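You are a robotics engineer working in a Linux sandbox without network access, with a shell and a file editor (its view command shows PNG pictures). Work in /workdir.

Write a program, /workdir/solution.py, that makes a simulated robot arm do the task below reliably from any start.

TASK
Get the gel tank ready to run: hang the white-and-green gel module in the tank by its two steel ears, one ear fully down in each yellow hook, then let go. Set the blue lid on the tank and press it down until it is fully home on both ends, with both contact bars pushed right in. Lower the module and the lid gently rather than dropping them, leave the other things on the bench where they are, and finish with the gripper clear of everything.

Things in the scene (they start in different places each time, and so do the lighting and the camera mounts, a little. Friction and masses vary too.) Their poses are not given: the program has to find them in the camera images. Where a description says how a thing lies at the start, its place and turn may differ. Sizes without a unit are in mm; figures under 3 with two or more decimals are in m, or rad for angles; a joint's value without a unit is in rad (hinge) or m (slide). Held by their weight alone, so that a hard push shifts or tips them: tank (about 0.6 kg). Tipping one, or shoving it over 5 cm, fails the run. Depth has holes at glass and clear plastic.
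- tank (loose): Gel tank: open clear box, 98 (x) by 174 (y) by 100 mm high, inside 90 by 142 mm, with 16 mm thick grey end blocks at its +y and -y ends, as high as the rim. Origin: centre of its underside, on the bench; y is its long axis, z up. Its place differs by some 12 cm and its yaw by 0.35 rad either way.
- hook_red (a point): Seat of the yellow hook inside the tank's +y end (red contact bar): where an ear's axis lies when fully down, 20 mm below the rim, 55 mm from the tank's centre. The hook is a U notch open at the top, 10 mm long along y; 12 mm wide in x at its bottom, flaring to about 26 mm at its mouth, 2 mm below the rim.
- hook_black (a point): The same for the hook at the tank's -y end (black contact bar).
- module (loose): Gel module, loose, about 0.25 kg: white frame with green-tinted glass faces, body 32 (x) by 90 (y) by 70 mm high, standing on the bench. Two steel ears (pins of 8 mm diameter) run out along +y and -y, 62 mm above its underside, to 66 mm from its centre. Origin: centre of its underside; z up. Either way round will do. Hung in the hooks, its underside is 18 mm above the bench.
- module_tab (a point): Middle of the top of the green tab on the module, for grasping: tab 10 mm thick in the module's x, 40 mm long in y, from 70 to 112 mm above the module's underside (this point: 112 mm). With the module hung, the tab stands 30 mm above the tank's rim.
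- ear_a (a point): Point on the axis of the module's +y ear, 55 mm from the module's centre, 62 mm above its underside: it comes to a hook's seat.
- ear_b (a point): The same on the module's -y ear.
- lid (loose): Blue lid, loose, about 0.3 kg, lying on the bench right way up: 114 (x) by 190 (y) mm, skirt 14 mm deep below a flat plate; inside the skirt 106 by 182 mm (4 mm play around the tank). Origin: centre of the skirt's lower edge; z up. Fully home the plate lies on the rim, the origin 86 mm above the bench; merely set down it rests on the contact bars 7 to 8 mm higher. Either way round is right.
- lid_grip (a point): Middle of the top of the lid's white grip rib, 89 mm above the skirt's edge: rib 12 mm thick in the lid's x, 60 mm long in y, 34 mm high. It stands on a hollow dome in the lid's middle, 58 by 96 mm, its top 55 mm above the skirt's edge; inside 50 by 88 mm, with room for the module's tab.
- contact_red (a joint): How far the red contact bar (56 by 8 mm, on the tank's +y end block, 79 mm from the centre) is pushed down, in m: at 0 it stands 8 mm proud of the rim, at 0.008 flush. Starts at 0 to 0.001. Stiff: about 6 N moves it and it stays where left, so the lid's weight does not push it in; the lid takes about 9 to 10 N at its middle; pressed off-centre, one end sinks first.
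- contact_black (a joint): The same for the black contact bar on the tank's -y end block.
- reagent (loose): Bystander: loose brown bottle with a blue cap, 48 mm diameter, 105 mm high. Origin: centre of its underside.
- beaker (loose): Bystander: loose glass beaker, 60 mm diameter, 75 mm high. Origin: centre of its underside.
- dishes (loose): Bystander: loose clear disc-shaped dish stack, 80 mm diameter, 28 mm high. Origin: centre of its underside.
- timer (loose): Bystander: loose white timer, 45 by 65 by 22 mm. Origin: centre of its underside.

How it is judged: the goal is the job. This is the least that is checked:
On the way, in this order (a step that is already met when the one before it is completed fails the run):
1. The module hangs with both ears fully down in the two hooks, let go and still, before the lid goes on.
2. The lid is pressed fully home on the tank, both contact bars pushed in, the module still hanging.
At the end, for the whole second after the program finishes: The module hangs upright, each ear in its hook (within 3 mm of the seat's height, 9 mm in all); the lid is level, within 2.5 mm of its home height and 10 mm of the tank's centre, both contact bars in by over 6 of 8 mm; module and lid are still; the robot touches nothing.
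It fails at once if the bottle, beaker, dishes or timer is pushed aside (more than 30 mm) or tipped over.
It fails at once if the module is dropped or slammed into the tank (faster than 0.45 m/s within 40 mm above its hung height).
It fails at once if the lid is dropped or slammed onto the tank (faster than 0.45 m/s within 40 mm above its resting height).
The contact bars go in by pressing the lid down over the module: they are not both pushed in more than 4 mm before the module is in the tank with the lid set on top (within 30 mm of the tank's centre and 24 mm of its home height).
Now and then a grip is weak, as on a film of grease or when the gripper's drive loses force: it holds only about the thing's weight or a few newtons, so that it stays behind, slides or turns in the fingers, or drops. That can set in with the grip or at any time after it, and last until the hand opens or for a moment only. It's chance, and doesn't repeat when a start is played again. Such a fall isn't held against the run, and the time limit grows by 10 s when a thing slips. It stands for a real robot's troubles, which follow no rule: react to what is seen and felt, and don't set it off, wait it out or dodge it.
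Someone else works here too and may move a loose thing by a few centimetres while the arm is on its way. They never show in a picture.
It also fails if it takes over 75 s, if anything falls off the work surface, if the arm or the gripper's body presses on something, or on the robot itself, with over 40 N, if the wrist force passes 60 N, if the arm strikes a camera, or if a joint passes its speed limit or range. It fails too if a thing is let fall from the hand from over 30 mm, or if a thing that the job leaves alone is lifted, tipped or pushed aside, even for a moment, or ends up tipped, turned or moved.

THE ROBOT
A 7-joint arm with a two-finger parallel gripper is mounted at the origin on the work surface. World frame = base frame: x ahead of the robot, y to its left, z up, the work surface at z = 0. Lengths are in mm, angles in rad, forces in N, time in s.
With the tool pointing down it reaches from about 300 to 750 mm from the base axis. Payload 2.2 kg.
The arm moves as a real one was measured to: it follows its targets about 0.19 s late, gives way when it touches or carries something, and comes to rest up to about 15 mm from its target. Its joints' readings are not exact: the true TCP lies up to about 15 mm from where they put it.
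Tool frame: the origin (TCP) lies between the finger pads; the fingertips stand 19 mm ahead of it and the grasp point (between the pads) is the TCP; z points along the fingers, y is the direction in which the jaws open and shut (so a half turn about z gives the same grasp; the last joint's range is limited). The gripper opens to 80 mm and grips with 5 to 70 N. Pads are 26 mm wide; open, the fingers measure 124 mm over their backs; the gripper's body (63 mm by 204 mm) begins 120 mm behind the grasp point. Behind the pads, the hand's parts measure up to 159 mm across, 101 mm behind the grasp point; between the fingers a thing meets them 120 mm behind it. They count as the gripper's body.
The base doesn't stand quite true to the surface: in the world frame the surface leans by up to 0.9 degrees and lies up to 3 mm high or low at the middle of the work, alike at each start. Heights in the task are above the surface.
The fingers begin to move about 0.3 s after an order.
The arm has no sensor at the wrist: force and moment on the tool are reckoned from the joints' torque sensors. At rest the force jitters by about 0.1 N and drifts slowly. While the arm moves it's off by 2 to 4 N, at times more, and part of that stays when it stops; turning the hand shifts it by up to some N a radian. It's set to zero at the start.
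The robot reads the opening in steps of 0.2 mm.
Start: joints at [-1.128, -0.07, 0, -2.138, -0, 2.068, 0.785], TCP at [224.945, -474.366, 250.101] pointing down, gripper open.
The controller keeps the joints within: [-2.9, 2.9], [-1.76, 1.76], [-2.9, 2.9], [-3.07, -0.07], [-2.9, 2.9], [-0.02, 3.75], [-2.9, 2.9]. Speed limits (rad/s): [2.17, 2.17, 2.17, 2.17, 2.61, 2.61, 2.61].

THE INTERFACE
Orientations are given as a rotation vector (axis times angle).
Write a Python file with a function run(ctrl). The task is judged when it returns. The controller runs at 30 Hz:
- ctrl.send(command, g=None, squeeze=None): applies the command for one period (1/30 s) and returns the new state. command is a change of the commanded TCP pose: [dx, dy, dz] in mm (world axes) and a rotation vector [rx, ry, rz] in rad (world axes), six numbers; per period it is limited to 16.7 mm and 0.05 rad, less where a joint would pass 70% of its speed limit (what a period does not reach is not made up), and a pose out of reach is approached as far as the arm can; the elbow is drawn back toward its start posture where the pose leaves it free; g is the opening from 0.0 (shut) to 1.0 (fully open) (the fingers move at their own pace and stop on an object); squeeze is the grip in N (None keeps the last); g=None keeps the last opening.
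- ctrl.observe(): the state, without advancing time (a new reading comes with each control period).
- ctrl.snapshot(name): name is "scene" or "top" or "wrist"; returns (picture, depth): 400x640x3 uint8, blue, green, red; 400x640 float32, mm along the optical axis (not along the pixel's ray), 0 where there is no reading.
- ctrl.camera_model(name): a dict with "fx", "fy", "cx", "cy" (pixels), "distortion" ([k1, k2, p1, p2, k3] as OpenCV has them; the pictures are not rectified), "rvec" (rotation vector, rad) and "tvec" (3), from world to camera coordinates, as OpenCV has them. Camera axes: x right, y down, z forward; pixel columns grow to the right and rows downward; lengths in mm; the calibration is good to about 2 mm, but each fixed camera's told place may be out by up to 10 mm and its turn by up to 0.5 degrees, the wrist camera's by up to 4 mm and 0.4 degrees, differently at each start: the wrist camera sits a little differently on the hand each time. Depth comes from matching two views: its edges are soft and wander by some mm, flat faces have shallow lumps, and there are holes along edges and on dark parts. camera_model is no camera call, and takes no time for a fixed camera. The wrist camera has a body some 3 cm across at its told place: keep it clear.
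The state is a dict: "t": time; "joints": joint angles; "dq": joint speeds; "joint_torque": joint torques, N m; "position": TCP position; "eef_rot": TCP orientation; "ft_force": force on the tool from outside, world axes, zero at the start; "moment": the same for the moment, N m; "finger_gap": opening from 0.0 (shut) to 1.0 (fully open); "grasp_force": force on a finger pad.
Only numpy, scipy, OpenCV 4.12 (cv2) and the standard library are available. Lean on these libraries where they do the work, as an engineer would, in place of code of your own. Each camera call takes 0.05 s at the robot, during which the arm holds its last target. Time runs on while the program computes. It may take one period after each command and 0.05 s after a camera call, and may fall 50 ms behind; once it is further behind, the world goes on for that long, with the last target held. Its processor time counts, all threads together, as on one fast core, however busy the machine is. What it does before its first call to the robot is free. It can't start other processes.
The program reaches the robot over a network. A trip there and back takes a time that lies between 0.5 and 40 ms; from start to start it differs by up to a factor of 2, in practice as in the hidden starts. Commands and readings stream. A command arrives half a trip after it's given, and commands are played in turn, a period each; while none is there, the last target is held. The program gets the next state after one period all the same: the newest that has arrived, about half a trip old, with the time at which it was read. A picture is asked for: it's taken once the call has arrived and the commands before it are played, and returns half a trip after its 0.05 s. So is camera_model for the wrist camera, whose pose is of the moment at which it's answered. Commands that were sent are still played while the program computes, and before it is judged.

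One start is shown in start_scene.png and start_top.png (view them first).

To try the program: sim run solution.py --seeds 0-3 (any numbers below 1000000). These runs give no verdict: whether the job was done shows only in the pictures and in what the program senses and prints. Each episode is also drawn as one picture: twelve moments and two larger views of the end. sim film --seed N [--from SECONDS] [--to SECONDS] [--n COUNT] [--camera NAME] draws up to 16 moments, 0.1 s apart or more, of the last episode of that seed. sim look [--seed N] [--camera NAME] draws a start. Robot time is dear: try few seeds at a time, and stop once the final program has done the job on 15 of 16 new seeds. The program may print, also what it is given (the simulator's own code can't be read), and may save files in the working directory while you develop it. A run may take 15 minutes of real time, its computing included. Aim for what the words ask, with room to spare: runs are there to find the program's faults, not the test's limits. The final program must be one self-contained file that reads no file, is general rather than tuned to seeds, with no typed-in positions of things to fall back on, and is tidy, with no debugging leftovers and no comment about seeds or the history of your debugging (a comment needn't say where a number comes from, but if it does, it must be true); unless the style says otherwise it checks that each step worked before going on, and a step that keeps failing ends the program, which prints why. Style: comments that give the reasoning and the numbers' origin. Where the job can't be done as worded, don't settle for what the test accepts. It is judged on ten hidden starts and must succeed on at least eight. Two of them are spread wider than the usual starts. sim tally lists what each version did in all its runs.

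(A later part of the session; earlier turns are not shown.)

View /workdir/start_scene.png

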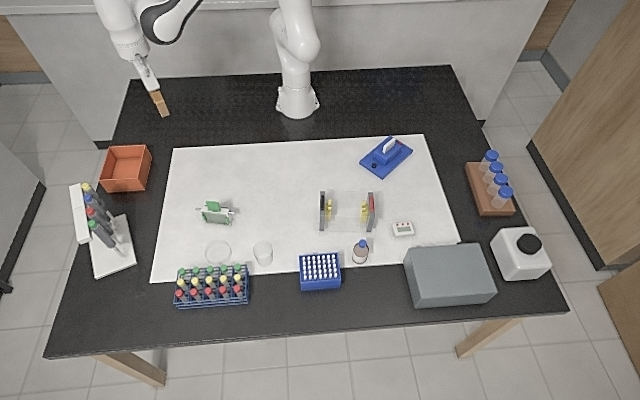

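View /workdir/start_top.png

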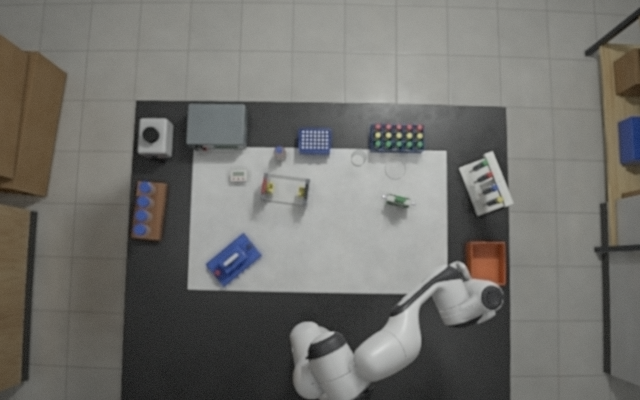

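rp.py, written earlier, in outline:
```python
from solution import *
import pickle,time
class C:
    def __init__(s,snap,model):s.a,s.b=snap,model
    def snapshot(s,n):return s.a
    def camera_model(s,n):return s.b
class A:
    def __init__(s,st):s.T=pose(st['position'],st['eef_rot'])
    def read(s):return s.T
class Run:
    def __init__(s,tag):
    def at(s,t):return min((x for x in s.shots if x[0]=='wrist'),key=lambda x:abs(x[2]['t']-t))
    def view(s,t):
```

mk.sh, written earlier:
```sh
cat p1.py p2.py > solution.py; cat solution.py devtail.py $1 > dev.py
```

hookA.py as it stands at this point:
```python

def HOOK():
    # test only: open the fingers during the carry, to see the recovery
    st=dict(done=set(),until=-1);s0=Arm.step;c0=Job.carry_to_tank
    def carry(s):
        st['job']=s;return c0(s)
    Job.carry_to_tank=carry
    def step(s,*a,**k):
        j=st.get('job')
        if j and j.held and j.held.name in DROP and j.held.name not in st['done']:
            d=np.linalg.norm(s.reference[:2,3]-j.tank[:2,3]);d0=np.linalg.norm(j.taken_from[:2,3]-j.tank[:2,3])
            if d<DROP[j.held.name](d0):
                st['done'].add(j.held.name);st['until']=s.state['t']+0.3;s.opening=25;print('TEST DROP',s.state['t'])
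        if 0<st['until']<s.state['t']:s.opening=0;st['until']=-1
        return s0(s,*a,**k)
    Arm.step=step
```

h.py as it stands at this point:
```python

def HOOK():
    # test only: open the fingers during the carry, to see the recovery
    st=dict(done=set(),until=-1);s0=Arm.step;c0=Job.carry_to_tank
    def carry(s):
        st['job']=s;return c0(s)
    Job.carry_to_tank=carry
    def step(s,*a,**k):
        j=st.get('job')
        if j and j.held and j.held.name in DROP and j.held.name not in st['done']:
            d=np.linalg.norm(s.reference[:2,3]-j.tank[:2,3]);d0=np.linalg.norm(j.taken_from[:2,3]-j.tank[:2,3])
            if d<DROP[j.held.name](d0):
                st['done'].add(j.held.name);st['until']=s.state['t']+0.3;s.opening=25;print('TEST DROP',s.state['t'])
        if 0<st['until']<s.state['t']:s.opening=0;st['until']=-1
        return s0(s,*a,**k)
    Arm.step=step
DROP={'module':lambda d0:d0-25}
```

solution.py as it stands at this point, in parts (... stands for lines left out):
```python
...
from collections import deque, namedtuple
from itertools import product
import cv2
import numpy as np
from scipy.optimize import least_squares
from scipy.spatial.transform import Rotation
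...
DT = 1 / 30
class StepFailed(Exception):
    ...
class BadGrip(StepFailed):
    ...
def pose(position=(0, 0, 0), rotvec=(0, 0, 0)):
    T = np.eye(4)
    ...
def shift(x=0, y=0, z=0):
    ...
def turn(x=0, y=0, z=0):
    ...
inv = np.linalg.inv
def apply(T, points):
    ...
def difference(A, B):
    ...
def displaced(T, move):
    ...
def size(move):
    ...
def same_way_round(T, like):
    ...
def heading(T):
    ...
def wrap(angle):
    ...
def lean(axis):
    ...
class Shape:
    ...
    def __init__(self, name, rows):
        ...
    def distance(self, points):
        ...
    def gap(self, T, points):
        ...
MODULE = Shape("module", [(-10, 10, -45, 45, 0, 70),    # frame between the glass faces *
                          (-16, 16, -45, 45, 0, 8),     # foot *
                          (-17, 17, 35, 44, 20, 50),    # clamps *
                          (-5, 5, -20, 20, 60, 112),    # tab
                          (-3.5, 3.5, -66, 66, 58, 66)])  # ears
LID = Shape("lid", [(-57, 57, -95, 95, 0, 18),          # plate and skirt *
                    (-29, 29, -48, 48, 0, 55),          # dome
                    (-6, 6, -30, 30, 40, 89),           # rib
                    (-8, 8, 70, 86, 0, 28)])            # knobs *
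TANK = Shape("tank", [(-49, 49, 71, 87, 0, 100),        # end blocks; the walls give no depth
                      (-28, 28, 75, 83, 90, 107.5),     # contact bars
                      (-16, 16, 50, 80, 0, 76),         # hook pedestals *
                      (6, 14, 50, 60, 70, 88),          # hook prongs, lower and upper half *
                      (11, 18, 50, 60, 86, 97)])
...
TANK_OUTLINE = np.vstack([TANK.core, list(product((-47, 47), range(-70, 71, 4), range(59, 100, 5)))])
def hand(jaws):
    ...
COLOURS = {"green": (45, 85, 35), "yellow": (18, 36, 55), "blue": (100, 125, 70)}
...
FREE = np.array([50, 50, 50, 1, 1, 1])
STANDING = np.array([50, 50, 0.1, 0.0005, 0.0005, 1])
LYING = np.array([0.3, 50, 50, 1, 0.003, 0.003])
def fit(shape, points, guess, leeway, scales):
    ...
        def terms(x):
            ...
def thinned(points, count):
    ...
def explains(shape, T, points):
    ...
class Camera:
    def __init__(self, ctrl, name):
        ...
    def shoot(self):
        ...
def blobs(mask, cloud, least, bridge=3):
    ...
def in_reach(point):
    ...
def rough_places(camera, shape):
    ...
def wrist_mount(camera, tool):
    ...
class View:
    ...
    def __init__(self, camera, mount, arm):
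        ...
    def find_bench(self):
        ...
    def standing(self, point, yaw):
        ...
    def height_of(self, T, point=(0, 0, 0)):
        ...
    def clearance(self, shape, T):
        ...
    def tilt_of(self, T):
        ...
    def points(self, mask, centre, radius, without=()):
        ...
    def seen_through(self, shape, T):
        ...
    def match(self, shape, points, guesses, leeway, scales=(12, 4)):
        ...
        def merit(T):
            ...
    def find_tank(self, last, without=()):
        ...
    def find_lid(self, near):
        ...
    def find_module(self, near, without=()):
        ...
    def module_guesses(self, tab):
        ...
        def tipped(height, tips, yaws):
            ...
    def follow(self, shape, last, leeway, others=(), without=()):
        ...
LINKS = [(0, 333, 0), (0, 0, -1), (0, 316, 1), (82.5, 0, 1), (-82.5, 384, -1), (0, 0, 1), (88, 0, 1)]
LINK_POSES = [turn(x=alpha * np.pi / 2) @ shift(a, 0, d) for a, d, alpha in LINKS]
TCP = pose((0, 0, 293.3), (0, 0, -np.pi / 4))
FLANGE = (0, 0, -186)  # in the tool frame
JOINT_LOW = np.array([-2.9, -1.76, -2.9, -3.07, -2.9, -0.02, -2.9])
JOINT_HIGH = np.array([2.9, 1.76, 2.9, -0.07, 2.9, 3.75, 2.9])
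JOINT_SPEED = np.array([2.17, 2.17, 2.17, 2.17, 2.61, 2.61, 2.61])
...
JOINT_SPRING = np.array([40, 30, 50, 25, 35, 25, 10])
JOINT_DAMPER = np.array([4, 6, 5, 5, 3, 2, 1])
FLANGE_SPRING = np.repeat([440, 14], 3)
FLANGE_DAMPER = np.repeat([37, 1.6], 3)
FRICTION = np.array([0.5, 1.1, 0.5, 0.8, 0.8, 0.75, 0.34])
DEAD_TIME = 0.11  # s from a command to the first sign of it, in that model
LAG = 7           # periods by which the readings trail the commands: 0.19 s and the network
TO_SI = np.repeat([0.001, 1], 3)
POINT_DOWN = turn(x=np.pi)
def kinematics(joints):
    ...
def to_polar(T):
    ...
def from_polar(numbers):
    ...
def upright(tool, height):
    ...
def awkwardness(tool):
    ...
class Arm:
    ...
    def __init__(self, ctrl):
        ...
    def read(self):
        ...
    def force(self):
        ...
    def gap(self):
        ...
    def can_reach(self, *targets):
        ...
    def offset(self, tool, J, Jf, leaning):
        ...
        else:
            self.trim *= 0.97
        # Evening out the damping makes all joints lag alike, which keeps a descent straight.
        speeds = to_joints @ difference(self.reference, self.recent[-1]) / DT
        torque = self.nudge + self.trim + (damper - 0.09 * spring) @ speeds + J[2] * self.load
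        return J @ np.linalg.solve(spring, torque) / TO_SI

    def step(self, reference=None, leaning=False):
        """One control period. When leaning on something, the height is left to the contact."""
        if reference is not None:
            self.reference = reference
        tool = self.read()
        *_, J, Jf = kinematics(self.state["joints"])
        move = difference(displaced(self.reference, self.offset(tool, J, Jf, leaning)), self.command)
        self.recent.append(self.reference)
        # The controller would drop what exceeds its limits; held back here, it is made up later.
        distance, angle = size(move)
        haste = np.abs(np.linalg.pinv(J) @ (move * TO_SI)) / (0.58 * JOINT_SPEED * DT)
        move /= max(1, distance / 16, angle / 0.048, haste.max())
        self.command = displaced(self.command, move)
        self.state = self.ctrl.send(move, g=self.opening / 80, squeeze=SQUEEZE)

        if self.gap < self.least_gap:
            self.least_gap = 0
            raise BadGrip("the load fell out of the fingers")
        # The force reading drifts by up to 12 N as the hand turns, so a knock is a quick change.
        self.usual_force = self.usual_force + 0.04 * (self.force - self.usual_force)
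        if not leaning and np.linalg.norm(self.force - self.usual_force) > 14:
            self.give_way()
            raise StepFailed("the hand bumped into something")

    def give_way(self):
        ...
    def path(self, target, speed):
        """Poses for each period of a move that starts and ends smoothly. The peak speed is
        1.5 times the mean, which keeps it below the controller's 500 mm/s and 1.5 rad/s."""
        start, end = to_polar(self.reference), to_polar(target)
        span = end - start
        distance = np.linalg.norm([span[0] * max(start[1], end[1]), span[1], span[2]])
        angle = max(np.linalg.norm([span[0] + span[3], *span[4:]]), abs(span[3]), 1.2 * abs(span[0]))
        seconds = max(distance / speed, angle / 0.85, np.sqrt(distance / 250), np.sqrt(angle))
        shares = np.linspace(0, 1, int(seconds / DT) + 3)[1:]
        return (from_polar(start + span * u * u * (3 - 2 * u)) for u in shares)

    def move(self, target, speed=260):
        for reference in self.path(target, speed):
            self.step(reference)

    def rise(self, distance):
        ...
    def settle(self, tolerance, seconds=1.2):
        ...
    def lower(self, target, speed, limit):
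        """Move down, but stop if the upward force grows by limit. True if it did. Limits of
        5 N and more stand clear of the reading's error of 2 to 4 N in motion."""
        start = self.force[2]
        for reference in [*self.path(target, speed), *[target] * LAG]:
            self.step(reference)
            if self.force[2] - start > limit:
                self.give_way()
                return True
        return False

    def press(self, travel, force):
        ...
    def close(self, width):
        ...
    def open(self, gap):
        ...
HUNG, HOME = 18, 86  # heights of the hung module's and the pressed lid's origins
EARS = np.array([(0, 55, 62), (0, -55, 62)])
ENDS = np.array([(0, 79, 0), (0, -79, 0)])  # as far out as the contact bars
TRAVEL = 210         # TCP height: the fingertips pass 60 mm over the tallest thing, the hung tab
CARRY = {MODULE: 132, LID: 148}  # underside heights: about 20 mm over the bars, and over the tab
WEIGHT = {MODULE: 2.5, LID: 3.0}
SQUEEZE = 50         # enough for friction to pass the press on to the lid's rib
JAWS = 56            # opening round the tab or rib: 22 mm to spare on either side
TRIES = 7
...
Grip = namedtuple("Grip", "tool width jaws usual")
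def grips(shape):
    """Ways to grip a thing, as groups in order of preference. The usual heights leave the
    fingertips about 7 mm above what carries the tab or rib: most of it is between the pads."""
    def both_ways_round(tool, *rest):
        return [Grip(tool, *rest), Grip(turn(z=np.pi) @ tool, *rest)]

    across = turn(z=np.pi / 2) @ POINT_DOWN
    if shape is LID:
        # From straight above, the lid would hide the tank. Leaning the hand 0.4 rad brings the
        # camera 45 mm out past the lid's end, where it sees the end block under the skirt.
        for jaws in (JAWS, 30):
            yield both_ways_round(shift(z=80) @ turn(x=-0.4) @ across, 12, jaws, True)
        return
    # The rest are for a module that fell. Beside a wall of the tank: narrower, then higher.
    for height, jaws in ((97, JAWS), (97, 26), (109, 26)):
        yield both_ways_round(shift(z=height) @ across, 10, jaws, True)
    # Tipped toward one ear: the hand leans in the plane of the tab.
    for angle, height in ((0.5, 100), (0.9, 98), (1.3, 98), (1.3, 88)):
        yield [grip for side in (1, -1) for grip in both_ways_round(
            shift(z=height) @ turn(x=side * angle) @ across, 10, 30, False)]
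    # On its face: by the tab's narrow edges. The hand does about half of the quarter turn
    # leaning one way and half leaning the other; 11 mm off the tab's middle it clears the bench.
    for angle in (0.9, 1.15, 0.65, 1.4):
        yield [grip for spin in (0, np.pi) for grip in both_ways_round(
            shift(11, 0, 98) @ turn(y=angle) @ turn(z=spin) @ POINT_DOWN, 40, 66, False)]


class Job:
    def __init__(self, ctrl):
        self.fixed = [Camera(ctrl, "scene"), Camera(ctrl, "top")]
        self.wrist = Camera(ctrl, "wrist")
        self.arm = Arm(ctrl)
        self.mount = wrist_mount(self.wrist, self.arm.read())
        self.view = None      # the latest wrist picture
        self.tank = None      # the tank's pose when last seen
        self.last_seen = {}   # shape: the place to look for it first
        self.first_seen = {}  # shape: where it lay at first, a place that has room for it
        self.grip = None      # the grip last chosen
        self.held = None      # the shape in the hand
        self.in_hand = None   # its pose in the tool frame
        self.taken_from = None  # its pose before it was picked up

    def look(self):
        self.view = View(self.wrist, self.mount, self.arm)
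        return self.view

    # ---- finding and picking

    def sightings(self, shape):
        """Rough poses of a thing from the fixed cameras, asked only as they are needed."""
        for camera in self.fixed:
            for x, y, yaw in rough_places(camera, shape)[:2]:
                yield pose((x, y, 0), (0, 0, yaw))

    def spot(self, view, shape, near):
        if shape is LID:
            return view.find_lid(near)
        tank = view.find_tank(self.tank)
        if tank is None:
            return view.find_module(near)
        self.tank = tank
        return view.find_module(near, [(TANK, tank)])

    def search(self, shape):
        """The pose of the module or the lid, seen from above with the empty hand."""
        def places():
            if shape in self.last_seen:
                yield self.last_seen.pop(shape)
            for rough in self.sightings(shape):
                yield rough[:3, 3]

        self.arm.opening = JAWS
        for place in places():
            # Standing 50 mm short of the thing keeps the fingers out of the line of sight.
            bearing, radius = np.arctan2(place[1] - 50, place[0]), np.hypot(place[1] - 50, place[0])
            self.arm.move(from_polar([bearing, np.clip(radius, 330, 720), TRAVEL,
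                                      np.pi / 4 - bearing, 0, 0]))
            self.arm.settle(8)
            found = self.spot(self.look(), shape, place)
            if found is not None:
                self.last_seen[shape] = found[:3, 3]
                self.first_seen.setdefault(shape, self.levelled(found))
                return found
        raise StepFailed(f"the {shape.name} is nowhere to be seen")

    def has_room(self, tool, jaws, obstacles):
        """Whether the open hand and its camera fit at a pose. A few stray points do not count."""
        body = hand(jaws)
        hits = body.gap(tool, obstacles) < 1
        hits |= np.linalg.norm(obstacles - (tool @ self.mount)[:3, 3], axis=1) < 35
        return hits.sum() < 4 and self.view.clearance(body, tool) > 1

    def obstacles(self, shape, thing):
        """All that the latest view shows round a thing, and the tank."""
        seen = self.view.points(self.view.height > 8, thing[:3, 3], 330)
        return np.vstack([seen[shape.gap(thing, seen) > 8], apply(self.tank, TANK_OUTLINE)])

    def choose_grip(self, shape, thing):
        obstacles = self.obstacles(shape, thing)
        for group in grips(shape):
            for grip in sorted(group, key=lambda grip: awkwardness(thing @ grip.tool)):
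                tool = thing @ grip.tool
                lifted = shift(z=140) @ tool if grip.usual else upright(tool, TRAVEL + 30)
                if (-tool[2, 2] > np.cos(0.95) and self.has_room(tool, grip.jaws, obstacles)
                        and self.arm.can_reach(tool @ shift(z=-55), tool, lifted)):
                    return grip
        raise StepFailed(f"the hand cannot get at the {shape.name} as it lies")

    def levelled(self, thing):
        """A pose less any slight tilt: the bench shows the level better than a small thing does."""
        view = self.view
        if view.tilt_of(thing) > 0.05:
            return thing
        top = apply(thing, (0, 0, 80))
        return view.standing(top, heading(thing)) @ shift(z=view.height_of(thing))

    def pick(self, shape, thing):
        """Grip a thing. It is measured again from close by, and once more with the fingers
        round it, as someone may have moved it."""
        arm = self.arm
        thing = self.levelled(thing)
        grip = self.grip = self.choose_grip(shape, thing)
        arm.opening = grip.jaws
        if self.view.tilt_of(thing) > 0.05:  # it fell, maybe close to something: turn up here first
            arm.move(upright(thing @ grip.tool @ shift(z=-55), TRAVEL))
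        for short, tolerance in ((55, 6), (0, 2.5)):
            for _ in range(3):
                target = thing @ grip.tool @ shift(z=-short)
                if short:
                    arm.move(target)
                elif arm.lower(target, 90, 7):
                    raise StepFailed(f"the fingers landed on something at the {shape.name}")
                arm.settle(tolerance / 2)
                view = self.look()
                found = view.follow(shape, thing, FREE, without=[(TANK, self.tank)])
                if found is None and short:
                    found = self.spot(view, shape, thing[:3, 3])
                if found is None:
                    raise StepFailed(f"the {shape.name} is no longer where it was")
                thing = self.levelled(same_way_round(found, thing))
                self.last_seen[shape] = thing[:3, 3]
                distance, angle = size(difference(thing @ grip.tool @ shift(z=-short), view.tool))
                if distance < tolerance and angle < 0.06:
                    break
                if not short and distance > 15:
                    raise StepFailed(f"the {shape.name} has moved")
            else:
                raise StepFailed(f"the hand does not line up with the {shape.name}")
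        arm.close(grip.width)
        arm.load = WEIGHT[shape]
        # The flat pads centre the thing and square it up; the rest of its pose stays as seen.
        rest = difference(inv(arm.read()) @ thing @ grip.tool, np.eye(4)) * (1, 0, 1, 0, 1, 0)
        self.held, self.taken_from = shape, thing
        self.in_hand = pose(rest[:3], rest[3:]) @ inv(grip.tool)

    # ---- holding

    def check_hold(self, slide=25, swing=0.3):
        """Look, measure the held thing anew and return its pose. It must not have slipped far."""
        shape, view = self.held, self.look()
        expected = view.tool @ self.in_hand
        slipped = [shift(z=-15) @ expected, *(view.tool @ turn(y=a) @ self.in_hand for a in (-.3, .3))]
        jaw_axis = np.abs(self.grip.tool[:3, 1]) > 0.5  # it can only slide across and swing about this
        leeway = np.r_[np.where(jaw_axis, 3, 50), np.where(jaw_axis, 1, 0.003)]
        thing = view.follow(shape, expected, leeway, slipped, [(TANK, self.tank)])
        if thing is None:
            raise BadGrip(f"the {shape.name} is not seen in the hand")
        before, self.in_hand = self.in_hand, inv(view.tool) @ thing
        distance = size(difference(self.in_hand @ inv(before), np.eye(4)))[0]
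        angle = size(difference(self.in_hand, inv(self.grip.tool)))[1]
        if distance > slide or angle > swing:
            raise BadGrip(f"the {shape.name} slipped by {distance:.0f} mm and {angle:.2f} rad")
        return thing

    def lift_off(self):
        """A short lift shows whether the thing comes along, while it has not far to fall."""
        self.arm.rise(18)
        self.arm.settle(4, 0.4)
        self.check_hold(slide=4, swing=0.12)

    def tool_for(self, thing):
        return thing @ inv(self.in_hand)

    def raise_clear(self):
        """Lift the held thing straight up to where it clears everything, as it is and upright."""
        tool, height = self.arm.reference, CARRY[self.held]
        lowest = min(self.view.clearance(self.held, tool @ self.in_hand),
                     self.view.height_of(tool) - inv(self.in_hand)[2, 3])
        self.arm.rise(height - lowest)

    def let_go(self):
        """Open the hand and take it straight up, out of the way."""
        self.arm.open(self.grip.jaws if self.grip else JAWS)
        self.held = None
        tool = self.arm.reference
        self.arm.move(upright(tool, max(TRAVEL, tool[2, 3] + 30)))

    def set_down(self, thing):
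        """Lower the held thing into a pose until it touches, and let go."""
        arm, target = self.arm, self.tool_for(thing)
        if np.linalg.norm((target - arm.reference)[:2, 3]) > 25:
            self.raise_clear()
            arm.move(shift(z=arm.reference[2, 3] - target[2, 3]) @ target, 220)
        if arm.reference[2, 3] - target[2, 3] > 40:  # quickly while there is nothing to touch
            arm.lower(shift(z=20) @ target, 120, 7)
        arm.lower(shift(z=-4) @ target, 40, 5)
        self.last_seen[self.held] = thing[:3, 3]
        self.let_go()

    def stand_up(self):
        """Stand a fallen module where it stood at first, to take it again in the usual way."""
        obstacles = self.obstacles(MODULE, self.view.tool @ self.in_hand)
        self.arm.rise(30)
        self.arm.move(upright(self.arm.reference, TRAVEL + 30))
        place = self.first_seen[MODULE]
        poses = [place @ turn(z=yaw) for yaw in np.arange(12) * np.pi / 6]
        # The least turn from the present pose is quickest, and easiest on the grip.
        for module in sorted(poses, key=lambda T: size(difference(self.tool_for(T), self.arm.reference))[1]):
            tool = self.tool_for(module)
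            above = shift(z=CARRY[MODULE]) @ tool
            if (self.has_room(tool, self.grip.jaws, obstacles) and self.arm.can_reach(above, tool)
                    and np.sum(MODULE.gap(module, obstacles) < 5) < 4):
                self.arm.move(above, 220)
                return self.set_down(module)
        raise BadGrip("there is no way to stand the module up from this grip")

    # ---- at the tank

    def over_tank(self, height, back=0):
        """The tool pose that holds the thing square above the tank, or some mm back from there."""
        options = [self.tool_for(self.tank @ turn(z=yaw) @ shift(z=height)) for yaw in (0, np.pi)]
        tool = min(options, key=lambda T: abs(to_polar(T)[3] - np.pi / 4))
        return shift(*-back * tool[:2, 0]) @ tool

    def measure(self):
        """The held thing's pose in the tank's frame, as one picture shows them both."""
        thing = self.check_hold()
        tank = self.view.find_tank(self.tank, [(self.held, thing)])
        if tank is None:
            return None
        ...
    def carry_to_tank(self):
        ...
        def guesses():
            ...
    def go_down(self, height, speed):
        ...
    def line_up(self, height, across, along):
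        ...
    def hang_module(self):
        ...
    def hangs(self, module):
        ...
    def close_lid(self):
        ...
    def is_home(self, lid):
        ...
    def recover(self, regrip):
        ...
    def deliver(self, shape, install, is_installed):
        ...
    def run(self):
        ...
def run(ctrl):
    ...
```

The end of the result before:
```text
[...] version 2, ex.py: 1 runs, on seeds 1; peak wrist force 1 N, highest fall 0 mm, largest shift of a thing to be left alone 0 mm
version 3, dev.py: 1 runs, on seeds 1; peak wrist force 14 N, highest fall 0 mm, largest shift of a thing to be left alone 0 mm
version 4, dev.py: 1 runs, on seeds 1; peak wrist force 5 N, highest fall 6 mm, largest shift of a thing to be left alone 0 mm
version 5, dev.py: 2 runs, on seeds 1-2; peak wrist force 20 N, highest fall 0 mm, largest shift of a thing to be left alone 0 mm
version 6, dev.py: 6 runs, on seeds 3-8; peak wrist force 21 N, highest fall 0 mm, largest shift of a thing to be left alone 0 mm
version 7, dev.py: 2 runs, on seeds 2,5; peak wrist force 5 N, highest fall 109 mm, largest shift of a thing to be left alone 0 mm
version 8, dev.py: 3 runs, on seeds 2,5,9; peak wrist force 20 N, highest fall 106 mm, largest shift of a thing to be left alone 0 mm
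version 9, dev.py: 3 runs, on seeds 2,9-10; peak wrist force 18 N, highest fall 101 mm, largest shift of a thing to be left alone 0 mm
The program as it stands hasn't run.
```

```bash
cd /workdir; python3 - <<'E'
s=open('p2.py').read()
def rep(a,b):
    global s
    assert a in s,a
    s=s.replace(a,b)
rep('''    def step(self, reference=None, leaning=False):
        """One control period. When leaning on something, the height is left to the contact."""''','''    def step(self, reference=None, feeling=False, leaning=False):
        """One control period. When feeling for a support, the caller watches the upward force.
        When leaning on one, the height is left to the contact."""''')
rep('''        if not leaning and np.linalg.norm(self.force - self.usual_force) > 14:
''','''        change = (self.force - self.usual_force) * (1, 1, not feeling)
        if not leaning and np.linalg.norm(change) > 14:
''')
rep('''            self.step(reference)
            if self.force[2] - start > limit:''','''            self.step(reference, feeling=True)
            if self.force[2] - start > limit:''')
rep("angle / 0.85","angle / 0.92")
rep("for short, tolerance in ((55, 6), (0, 2.5)):","for short, tolerance in ((55, 8), (0, 2.5)):")
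rep("arm.settle(tolerance / 2)","arm.settle(0.6 * tolerance)")
rep('''        self.check_hold(slide=4, swing=0.12)
''','''        self.check_hold(slide=4, swing=0.12 if self.grip.usual else 0.3)
        if self.arm.state["grasp_force"] < SQUEEZE / 2:
            raise BadGrip(f"the fingers grip with only {self.arm.state['grasp_force']:.0f} N")
''')
a=s.index("    def stand_up");b=s.index("    # ---- at the tank")
s=s[:a]+'''    def stand_up(self):
        """Stand a fallen module on the bench, to take it again in the usual way: where it lay
        if there is room, or else where it stood at first."""
        arm, view = self.arm, self.view
        obstacles = self.obstacles(MODULE, view.tool @ self.in_hand)
        here = view.standing(apply(self.taken_from, (0, 0, 45)), 0)
        arm.rise(30)
        arm.move(upright(arm.reference, TRAVEL + 30))

        def effort(module):  # the turn that this takes, and that it leaves for the next grip
            tool = self.tool_for(module)
            return size(difference(tool, arm.reference))[1] + 0.6 * abs(wrap(2 * heading(module))) / 2

        for place in (here, self.first_seen[MODULE]):
            for module in sorted((place @ turn(z=k * np.pi / 6) for k in range(12)), key=effort):
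                tool = self.tool_for(module)
                above = shift(z=CARRY[MODULE]) @ tool
                if (np.sum(MODULE.gap(module, obstacles) < 20) < 4
                        and self.has_room(tool, self.grip.jaws, obstacles) and arm.can_reach(above, tool)):
                    arm.move(above, 220)
                    self.taken_from = module  # from here on the place to put it down, come what may
                    self.check_hold(swing=0.5)
                    return self.set_down(module)
        raise BadGrip("there is no way to stand the module up from this grip")

'''+s[b:]
rep("        self.taken_from = None  # its pose before it was picked up\n","        self.rest = None      # the pose in which to put it down if the grip fails\n")
s=s.replace("self.taken_from = module  # from here on the place to put it down, come what may","self.rest = module").replace("taken_from","rest")
rep("        rest = difference(inv(arm.read()) @ thing @ grip.tool, np.eye(4)) * (1, 0, 1, 0, 1, 0)","        off = difference(inv(arm.read()) @ thing @ grip.tool, np.eye(4)) * (1, 0, 1, 0, 1, 0)")
rep("pose(rest[:3], rest[3:])","pose(off[:3], off[3:])")
open('p2.py','w').write(s)
E
sed -i 's/taken_from/rest/' hookA.py
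(cat hookA.py; echo "DROP={'module':lambda d0:d0-25}") > h.py; sh mk.sh h.py; sim run dev.py --seeds 10,11 | grep -v -e 'hangs False' -e 'is_home False' -e measure| cut -c1-250
(cat hookA.py; echo "DROP={'lid':lambda d0:d0-25}") > h.py; sh mk.sh h.py; sim run dev.py --seeds 12,13 | grep -v -e 'hangs False' -e 'is_home False' -e measure| cut -c1-250
```

```text
seed 10: ran (61.03 s, 1.19 s of it while the program computed)
  peaks (forces smoothed over 0.04 s; joint_speed as a share of its limit): {'wrist_N': 18.59, 'joint_speed': 0.69}
  printed:
      5.0 search [512.4 412.5   3.1] [-0.011 -0.036  0.551] h-0.4 tilt0.016
      5.0 choose_grip [ 0.  0. 97.] [2.221 2.221 0.   ] (10, 56, True)
      9.5 pick gap 7.8 [-0.  -1.8 -0. ] [-0.007  0.    -0.   ]
    TEST DROP 11.425
    12.4 s, module: the load fell out of the fingers
      14.9 search [592.2 217.9  45.4] [1.186 0.211 0.333] h41.8 tilt1.227
      14.9 choose_grip [ 0.  0. 98.] [ 1.684  1.684 -0.813] (10, 30, False)
      19.5 pick gap 7.8 [-0.  -0.3  0.3] [-0.002  0.    -0.   ]
      26.3 set_down 
      27.2 search [606.5 175.2   5. ] [-0.018 -0.033  0.005] h-0.4 tilt0.013
      27.2 choose_grip [ 0.  0. 97.] [2.221 2.221 0.   ] (10, 56, True)
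      30.6 pick gap 7.8 [0.  1.1 0.1] [ 0. -0.  0.]
      40.6 search [581.5  -9.9  23.3] [-0.026 -0.042 -0.239] h17.5 tilt0.025
      40.6 hangs True [[0.4, 53.5, 79.6], [2.0, -56.5, 79.4]]
      43.1 search [ 431.1 -425.8    9.2] [-0.005  0.047  2.817] h-0.4 tilt0.001
      43.1 choose_grip [ 0.  0. 80.] [-2.002  2.002  0.406] (12, 56, True)
      47.3 pick gap 9.9 [-0.  -1.  -0.4] [-0.001  0.     0.   ]
      59.6 search [577.7  -8.   91.6] [-0.027  0.034  2.89 ] h85.6 tilt0.001
      59.6 is_home True [85.5, 85.7]
    Done: the module was seen hanging, and the lid is seen home at both ends.
    log 8948
seed 11: ran (48.77 s, 1.37 s of it while the program computed)
  peaks (forces smoothed over 0.04 s; joint_speed as a share of its limit): {'wrist_N': 19.91, 'joint_speed': 0.5}
  printed:
      3.7 search [ 425.7 -204.2    5.3] [-0.027 -0.009 -0.094] h-0.5 tilt0.009
      3.7 choose_grip [ 0.  0. 97.] [2.221 2.221 0.   ] (10, 56, True)
      7.5 pick gap 7.8 [ 0.   2.8 -0.2] [ 0.002 -0.     0.   ]
    TEST DROP 9.2917
    10.2 s, module: the load fell out of the fingers
      14.6 search [ 514.2 -160.6    5.3] [-0.028  0.034  2.887] h-0.5 tilt0.006
      14.6 choose_grip [ 0.  0. 97.] [ 2.221 -2.221 -0.   ] (10, 56, True)
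      18.4 pick gap 7.8 [-0.  -0.4 -0. ] [-0.001  0.     0.   ]
      29.6 search [624.9 -21.   23.5] [-0.022 -0.028 -0.347] h17.5 tilt0.003
      29.6 hangs True [[2.7, 53.5, 79.8], [2.0, -56.5, 79.4]]
      31.4 search [497.1 194.6   2.6] [-0.045  0.02   2.771] h-0.5 tilt0.001
      31.5 choose_grip [ 0.  0. 80.] [-2.002  2.002  0.406] (12, 56, True)
      36.1 pick gap 9.9 [-0.  -0.4 -0.2] [-0.002  0.     0.   ]
      47.3 search [620.1 -17.5  91.6] [-0.041  0.035  2.803] h85.7 tilt0.001
      47.3 is_home True [85.7, 85.7]
    Done: the module was seen hanging, and the lid is seen home at both ends.
    log 4732
seed 10 drawn, picture: /workdir/pics/film_27_10.png
seed 11 drawn, picture: /workdir/pics/film_27_11.png
2 run
seed 12: ran (53.64 s, 3.25 s of it while the program computed)
  peaks (forces smoothed over 0.04 s; joint_speed as a share of its limit): {'wrist_N': 5.22, 'joint_speed': 0.6}
  printed:
      4.3 search [445.2 348.    2.8] [-0.011 -0.055 -0.325] h-0.3 tilt0.027
      4.3 choose_grip [ 0.  0. 97.] [2.221 2.221 0.   ] (10, 56, True)
      8.1 pick gap 7.8 [0.  0.5 0.5] [ 0.003 -0.     0.   ]
      20.2 search [472.7 -61.4  22.7] [-0.024 -0.007 -0.216] h17.6 tilt0.009
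      20.2 hangs True [[-0.1, 54.5, 79.7], [1.5, -55.5, 79.5]]
      22.3 search [ 556.3 -279.     7.4] [-0.033 -0.001  0.257] h-0.5 tilt0.001
      22.4 choose_grip [ 0.  0. 80.] [ 2.002  2.002 -0.406] (12, 56, True)
      26.4 pick gap 9.9 [ 0.   1.8 -0.6] [ 0.003 -0.     0.   ]
    TEST DROP 28.2417
    29.2 s, lid: the load fell out of the fingers
    35.4 s, lid: the lid is nowhere to be seen
    38.6 s, lid: the lid is nowhere to be seen
    41.6 s, lid: the lid is nowhere to be seen
    45.4 s, lid: the lid is nowhere to be seen
    48.6 s, lid: the lid is nowhere to be seen
    51.8 s, lid: the lid is nowhere to be seen
    Stopped: the lid is not seen in place after 7 tries
    log 3267
seed 13: ran (49.75 s, 1.55 s of it while the program computed)
  peaks (forces smoothed over 0.04 s; joint_speed as a share of its limit): {'wrist_N': 17.94, 'joint_speed': 0.57}; upsets: ['module was moved 32 mm at 3.8 s']
  printed:
      5.0 search [415.3 418.4   2.3] [-0.001 -0.017 -0.141] h-0.4 tilt0.017
      5.0 choose_grip [ 0.  0. 97.] [2.221 2.221 0.   ] (10, 56, True)
      8.8 pick gap 7.8 [-0.   0.   0.2] [ 0.001 -0.     0.   ]
      20.3 search [495.9  39.1  22.4] [-0.026  0.019  2.963] h17.5 tilt0.009
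      20.3 hangs True [[1.3, -56.6, 79.3], [1.7, 53.4, 79.9]]
      22.0 search [ 413.9 -242.1    5.9] [-0.029 -0.006  0.328] h-0.4 tilt0.001
      22.0 choose_grip [ 0.  0. 80.] [ 2.002  2.002 -0.406] (12, 56, True)
      25.7 pick gap 9.9 [ 0.   1.5 -0.7] [ 0.004 -0.     0.   ]
    TEST DROP 27.625
    28.6 s, lid: the load fell out of the fingers
      31.1 search [ 474.4 -190.     9.4] [-0.029 -0.016  0.568] h-0.4 tilt0.002
      31.2 choose_grip [ 0.  0. 80.] [ 2.002  2.002 -0.406] (12, 56, True)
      35.3 pick gap 9.9 [ 0.   1.7 -0.7] [ 0.004 -0.     0.   ]
      48.3 search [494.   42.4  90.4] [-0.037  0.025  2.955] h85.5 tilt0.001
      48.3 is_home True [85.5, 85.6]
    Done: the module was seen hanging, and the lid is seen home at both ends.
    log 7584
seed 12 drawn, picture: /workdir/pics/film_29_12.png
seed 13 drawn, picture: /workdir/pics/film_29_13.png
2 run
```

```bash
cd /workdir; python3 - <<'E'
from rp import *
r=Run('3267');o=[]
for x in r.shots:
    if 29<x[2]['t']<36:
        print(x[0],x[2]['t'],x[2]['position'])
        if x[0]=='wrist':o.append(draw(r.view(x[2]['t']))[:,np.r_[0:640,1280:1920]])
cv2.imwrite('a.png',np.vstack(o[:3]))
E
```

View /workdir/a.png

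View /workdir/pics/film_29_12.png

```text
wrist 31.8 [ 468.471 -106.651  209.037]
scene 32.0583 [ 469.365 -104.351  210.391]
wrist 34.025 [ 658.169 -220.667  210.486]
top 34.25 [ 658.949 -218.114  210.2  ]
wrist 35.4417 [ 594.839 -237.435  211.141]
```

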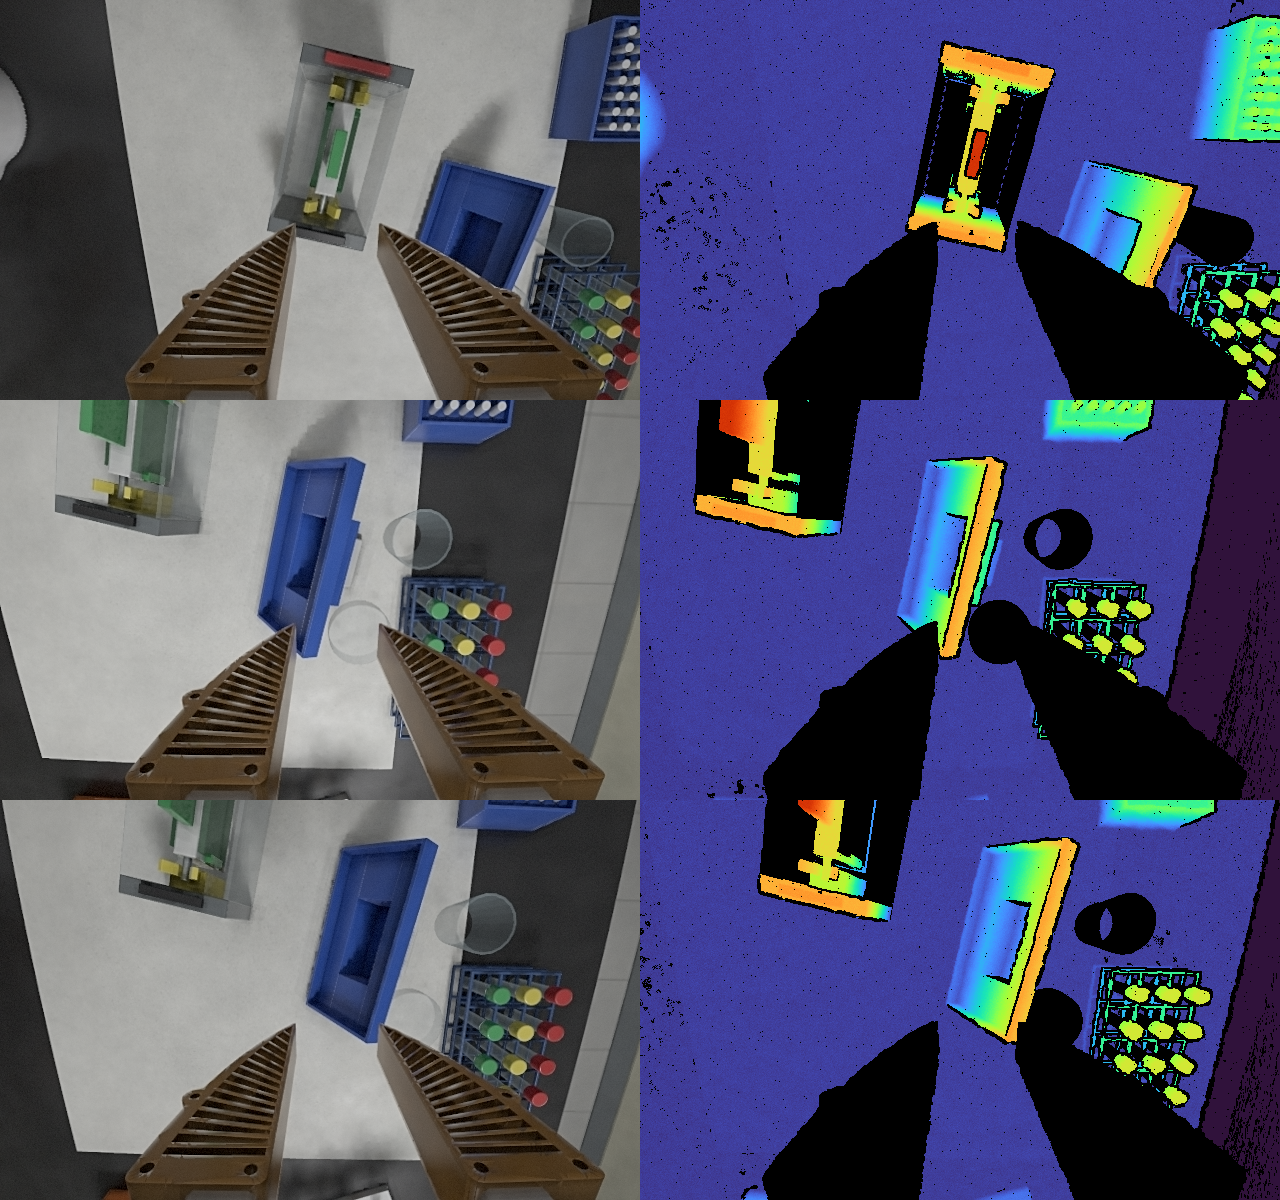

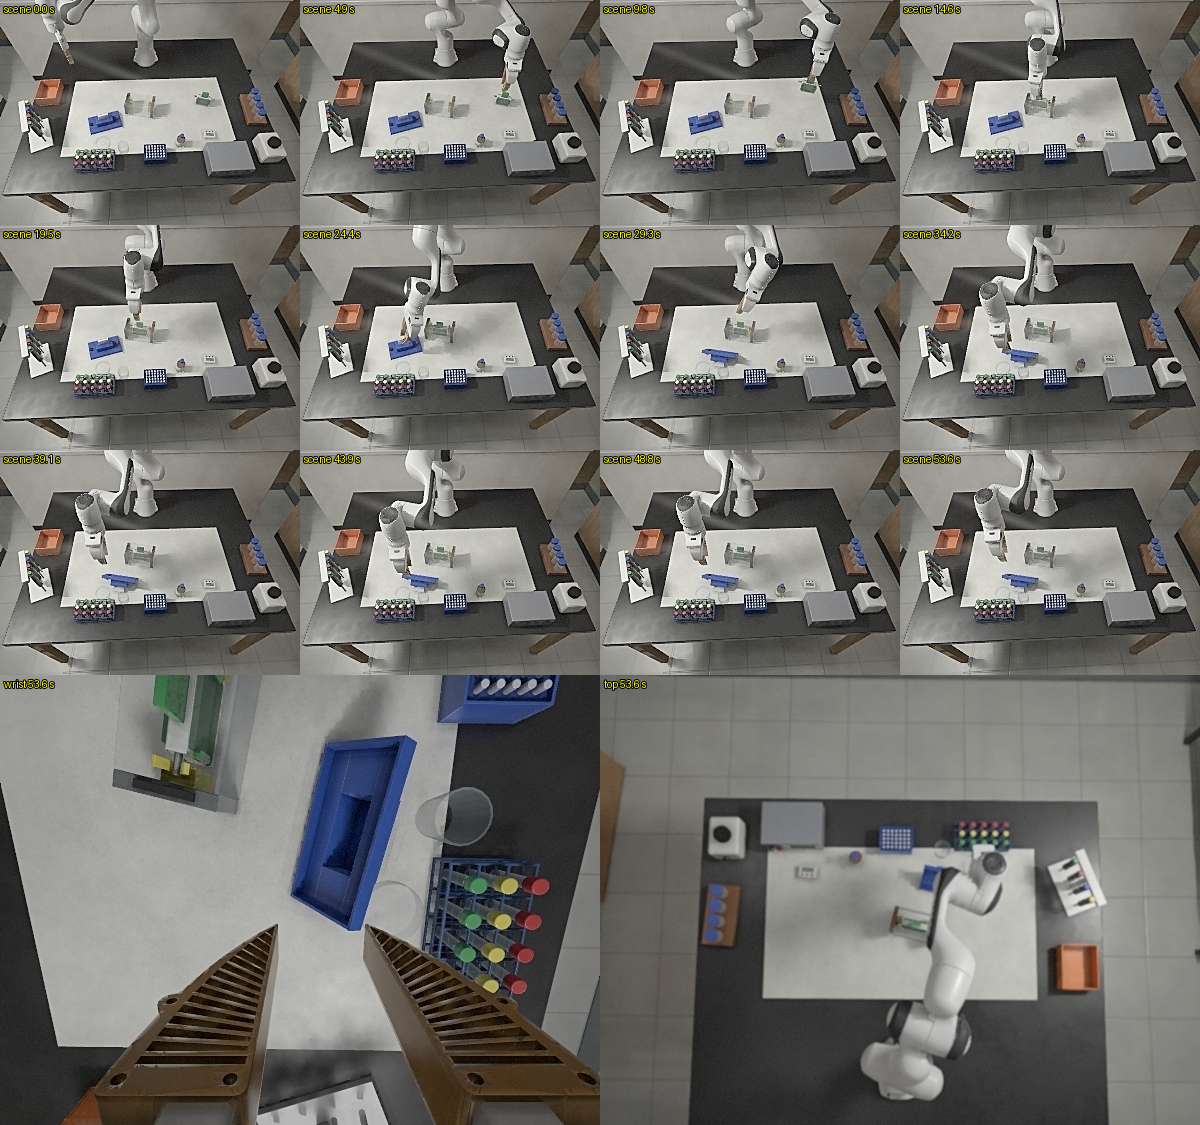

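```bash
cd /workdir; cat > hookB.py <<'E'

def HOOK():
    # test only: falsify the remembered tank pose, as if the tank had been moved
    c0=Job.carry_to_tank;rg=np.random.default_rng()
    def carry(s):
        a=rg.uniform(0,6.28);d=40*np.array([np.cos(a),np.sin(a)]);w=rg.uniform(-.15,.15);print('TEST SHIFT',d,w)
        s.tank=s.tank@shift(*d)@turn(z=w);return c0(s)
    Job.carry_to_tank=carry
E
sh mk.sh hookB.py; sim run dev.py --seeds 14-16 | grep -v -e 'hangs False' -e 'is_home False' -e choose| cut -c1-150
(cat hookA.py; echo "DROP={'module':lambda d0:min(d0-10,110)}") > h.py; sh mk.sh h.py; sim run dev.py --seeds 17,18 | grep -v -e 'hangs False' -e 'is_home False' -e measure| cut -c1-250
```

```text
seed 14: ran (39.75 s, 1.11 s of it while the program computed)
  peaks (forces smoothed over 0.04 s; joint_speed as a share of its limit): {'wrist_N': 18.49, 'joint_speed': 0.43}
  printed:
      3.8 search [ 569.4 -265.1    7.7] [-0.03  -0.025  0.192] h-0.5 tilt0.022
      7.2 pick gap 7.8 [0.  1.5 0.4] [ 0.002 -0.     0.   ]
    TEST SHIFT [ 35.27  -18.868] 0.044487356473150275
      10.6 measure [ 29.7 -25.1 125.9] [-0.007  0.01   0.052] hand [-0.2  1.9  0.2] [0. 0. 0.]
      12.7 measure [  1.6  -0.6 111.6] [ 0.    -0.001  0.006] hand [0.  2.  0.1] [0.003 0.    0.   ]
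      14.4 measure [-1.3 -2.1 46.3] [-0.003 -0.001 -0.022] hand [0.1 1.9 0.2] [0.001 0.    0.   ]
      16.6 measure [ 1.3 -1.1 17.4] [ 0.001 -0.001  0.008] hand [-0.2  2.1  0.1] [0.004 0.    0.   ]
      19.1 search [619.6 -71.8  24.7] [-0.027  0.008  0.244] h17.5 tilt0.018
      19.1 hangs True [[1.8, 52.6, 79.8], [2.0, -57.4, 79.3]]
      21.3 search [524.5 354.2   3.4] [-0.037  0.018  3.102] h-0.5 tilt0.002
      26.5 pick gap 9.9 [0.  0.2 0.1] [-0.001  0.     0.   ]
    TEST SHIFT [ -1.505 -39.972] 0.05380260996275393
      30.6 measure [  6.2  43.2 145.1] [ 0.004 -0.013  0.045] hand [ 0.4  0.  -0.2] [-0.003 -0.002 -0.   ]
      32.5 measure [ -1.8  -0.3 107.6] [ 0.002 -0.    -0.   ] hand [ 0.   0.  -0.2] [-0.002 -0.002 -0.   ]
      33.5 measure [ 1.  -1.  93.4] [-0.004 -0.    -0.001] hand [-0.2 -0.3 -0.1] [-0.007 -0.003 -0.   ]
      38.4 search [616.9 -68.8  92.7] [-0.029 -0.012  0.247] h85.7 tilt0.003
      38.4 is_home True [85.7, 85.7]
    Done: the module was seen hanging, and the lid is seen home at both ends.
    log 7760
seed 15: ran (37.58 s, 1.01 s of it while the program computed)
  peaks (forces smoothed over 0.04 s; joint_speed as a share of its limit): {'wrist_N': 20.15, 'joint_speed': 0.44}
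  printed:
      3.7 search [ 442.  -350.2    7.5] [-0.039 -0.001 -0.267] h-0.5 tilt0.006
      7.5 pick gap 7.8 [-0.  -1.   0.1] [ 0.001 -0.     0.   ]
    TEST SHIFT [-27.016  29.498] 0.14145250111778593
      10.6 measure [-28.1  26.1 121.6] [-0.015  0.012  0.179] hand [ 0.1 -0.3  0.1] [ 0.004 -0.     0.   ]
      12.6 measure [ -0.3  -1.6 113. ] [-0.    -0.003 -0.019] hand [ 0.  -0.4  0.2] [ 0.002 -0.     0.   ]
      14.3 measure [ 0.6 -0.9 46.6] [-0.003 -0.001 -0.012] hand [ 0.  -0.4  0.3] [ 0.002 -0.     0.   ]
      15.5 measure [ 1.3 -1.4 17.5] [ 0.002 -0.001  0.007] hand [ 0.1 -0.2  0.3] [ 0.005 -0.    -0.   ]
      18.1 search [ 527.7 -107.6   23.6] [-0.03  -0.012 -0.326] h17.4 tilt0.007
      18.1 hangs True [[1.8, 53.2, 79.7], [2.0, -56.8, 79.4]]
      20.3 search [572.6 229.    3.6] [-0.026 -0.021  0.104] h-0.5 tilt0.002
      24.5 pick gap 9.9 [ 0.   1.5 -0.4] [ 0.001 -0.     0.   ]
    TEST SHIFT [ 37.28  -14.499] 0.014521475102553694
      28.0 measure [ 36.6 -16.9 146.7] [-0.006  0.008  0.01 ] hand [-0.1  2.9 -0.6] [ 0.006  0.003 -0.   ]
      30.3 measure [  0.5  -1.  107. ] [-0.003 -0.001 -0.002] hand [ 0.4  2.9 -0.6] [ 0.006  0.003 -0.   ]
      31.3 measure [ 0.5 -1.1 92.9] [-0.001  0.001 -0.001] hand [ 0.5  2.9 -0.6] [ 0.006  0.003 -0.   ]
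      36.2 search [ 526.5 -103.9   91.7] [-0.024  0.044  2.811] h85.5 tilt0.002
      36.2 is_home True [85.3, 85.6]
    Done: the module was seen hanging, and the lid is seen home at both ends.
    log 9692
seed 16: ran (42.74 s, 1.26 s of it while the program computed)
  peaks (forces smoothed over 0.04 s; joint_speed as a share of its limit): {'wrist_N': 19.02, 'joint_speed': 0.63}; upsets: ['module was moved 20 mm 
  printed:
      5.4 search [548.  430.6   3.9] [-0.016 -0.038  0.481] h-0.4 tilt0.012
      9.5 pick gap 7.8 [-0.  -2.4  0.4] [-0.008  0.    -0.   ]
    TEST SHIFT [-39.982   1.201] -0.13637289714966092
      13.4 measure [-42.6   3.6 134.4] [ 0.008 -0.004 -0.139] hand [ 0.4 -0.3  0.6] [-0.005 -0.    -0.   ]
      15.2 measure [  0.3   0.1 112.8] [ 0.004 -0.     0.001] hand [ 0.4 -0.1  0.6] [-0.003 -0.     0.   ]
      17.4 measure [ 2.6 -1.5 46.2] [ 0.    -0.001  0.005] hand [ 0.4 -0.1  0.5] [-0.003 -0.     0.   ]
      18.6 measure [ 1.7 -1.2 17.6] [ 0.001 -0.001 -0.   ] hand [0.7 0.  0.6] [-0.001 -0.     0.   ]
      21.0 search [584.2  21.9  23.3] [-0.024 -0.02  -0.144] h17.5 tilt0.004
      21.0 hangs True [[2.0, 52.7, 79.7], [-1.3, -57.3, 79.5]]
      23.5 search [ 456.6 -450.4    9.3] [-0.034 -0.001  0.094] h-0.4 tilt0.002
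      28.3 pick gap 9.9 [ 0.   1.5 -1. ] [ 0.002 -0.     0.   ]
    TEST SHIFT [-39.687  -4.99 ] 0.07486045928759191
      32.6 measure [-41.1  -3.4 147.7] [0.004 0.005 0.073] hand [ 0.3  1.7 -0.7] [ 0.002 -0.    -0.   ]
      34.7 measure [  2.   -1.  109.1] [ 0.001  0.    -0.001] hand [ 0.8  1.7 -0.7] [ 0.002 -0.    -0.001]
      35.4 measure [ -0.1  -0.4 107. ] [-0.002  0.     0.001] hand [ 0.4  1.6 -0.7] [ 0.003  0.    -0.001]
      36.5 measure [ 0.5 -0.7 93.3] [-0.001 -0.001 -0.   ] hand [ 0.3  1.6 -0.7] [ 0.003 -0.    -0.001]
      41.4 search [582.3  25.2  91. ] [-0.036  0.04   3.016] h85.6 tilt0.001
      41.4 is_home True [85.5, 85.7]
    Done: the module was seen hanging, and the lid is seen home at both ends.
    log 8528
seed 14 drawn, picture: /workdir/pics/film_32_14.png
seed 15 drawn, picture: /workdir/pics/film_32_15.png
seed 16 drawn, picture: /workdir/pics/film_32_16.png
3 run
seed 17: stopped at 75.00 s: out of time (75.0 s, 1.3 s of it while the program computed)
  peaks (forces smoothed over 0.04 s; joint_speed as a share of its limit): {'wrist_N': 5.3, 'joint_speed': 0.54}
  printed:
      3.7 search [ 469.7 -335.3    7.9] [-0.012 -0.051 -2.945] h-0.7 tilt0.013
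      3.7 choose_grip [ 0.  0. 97.] [ 2.221 -2.221 -0.   ] (10, 56, True)
      8.0 pick gap 7.8 [0.  0.6 0. ] [-0.001  0.     0.   ]
    TEST DROP 10.1083
    11.0 s, module: the load fell out of the fingers
      13.6 search [ 568.2 -141.1   86.1] [-0.63   0.779 -0.017] h77.9 tilt0.998
      13.7 choose_grip [-11.   0.  98.] [ 2.829 -0.     1.366] (40, 66, False)
      20.1 pick gap 37.1 [-0.2  0.  -0.5] [-0. -0. -0.]
    20.9 s, module: the module slipped by 4 mm and 0.01 rad
      23.2 set_down 
      25.2 search [ 567.6 -141.6   84.9] [-0.634  0.766 -0.018] h77.5 tilt0.987
      25.2 choose_grip [-11.   0.  98.] [ 2.829 -0.     1.366] (40, 66, False)
      31.8 pick gap 37.1 [-0.6  0.  -0.5] [0.    0.002 0.   ]
    32.6 s, module: the module slipped by 26 mm and 0.01 rad
      35.0 set_down 
      37.0 search [ 568.6 -148.8   84.9] [-0.629  0.765 -0.025] h77.3 tilt0.983
      37.1 choose_grip [-11.   0.  98.] [ 2.829 -0.     1.366] (40, 66, False)
      42.8 pick gap 37.1 [-0.5  0.  -1.2] [0.    0.002 0.   ]
    43.6 s, module: the module slipped by 28 mm and 0.01 rad
      46.0 set_down 
      48.0 search [ 583.1 -153.5   67. ] [-0.78   0.501 -0.429] h59.2 tilt0.908
      48.1 choose_grip [ 0.  0. 98.] [-1.684 -1.684 -0.813] (10, 30, False)
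      52.8 pick gap 7.8 [ 0.   1.2 -1.2] [ 0. -0. -0.]
      59.8 set_down 
      60.9 search [ 477.9 -339.7    7.7] [-0.028 -0.011 -0.316] h-0.7 tilt0.004
      60.9 choose_grip [ 0.  0. 97.] [2.221 2.221 0.   ] (10, 56, True)
      64.8 pick gap 7.8 [0.  3.4 0.2] [ 0.003 -0.     0.   ]
    log 8608
seed 18: ran (21.89 s, 1.71 s of it while the program computed)
  peaks (forces smoothed over 0.04 s; joint_speed as a share of its limit): {'wrist_N': 4.6, 'joint_speed': 0.41}; upsets: ['module was moved 35 mm at 2.6 s']
  printed:
      3.7 search [ 481.4 -248.4    7.3] [-0.03  -0.007 -0.153] h-0.6 tilt0.004
      3.7 choose_grip [ 0.  0. 97.] [2.221 2.221 0.   ] (10, 56, True)
      7.4 pick gap 7.8 [-0.  -0.5 -0. ] [ 0.001 -0.     0.   ]
    TEST DROP 9.35
    10.3 s, module: the load fell out of the fingers
      12.8 search [494.  -71.6  73.2] [-0.559 -1.648 -2.477] h65.4 tilt1.200
    12.6 s, module: the hand cannot get at the module as it lies
      14.4 search [493.9 -71.9  72.1] [-0.556 -1.642 -2.474] h65.3 tilt1.196
    14.1 s, module: the hand cannot get at the module as it lies
      15.8 search [494.  -72.3  72.1] [-0.555 -1.645 -2.475] h65.4 tilt1.197
    15.6 s, module: the hand cannot get at the module as it lies
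      17.3 search [494.  -72.5  72.2] [-0.556 -1.644 -2.472] h65.4 tilt1.198
    17.0 s, module: the hand cannot get at the module as it lies
      18.7 search [494.  -72.2  72.1] [-0.557 -1.642 -2.47 ] h65.4 tilt1.198
    18.5 s, module: the hand cannot get at the module as it lies
      20.1 search [493.9 -72.2  72.1] [-0.556 -1.646 -2.474] h65.4 tilt1.198
    19.9 s, module: the hand cannot get at the module as it lies
    Stopped: the module is not seen in place after 7 tries
    log 6474
seed 17 drawn, picture: /workdir/pics/film_34_17.png
seed 18 drawn, picture: /workdir/pics/film_34_18.png
2 run
```

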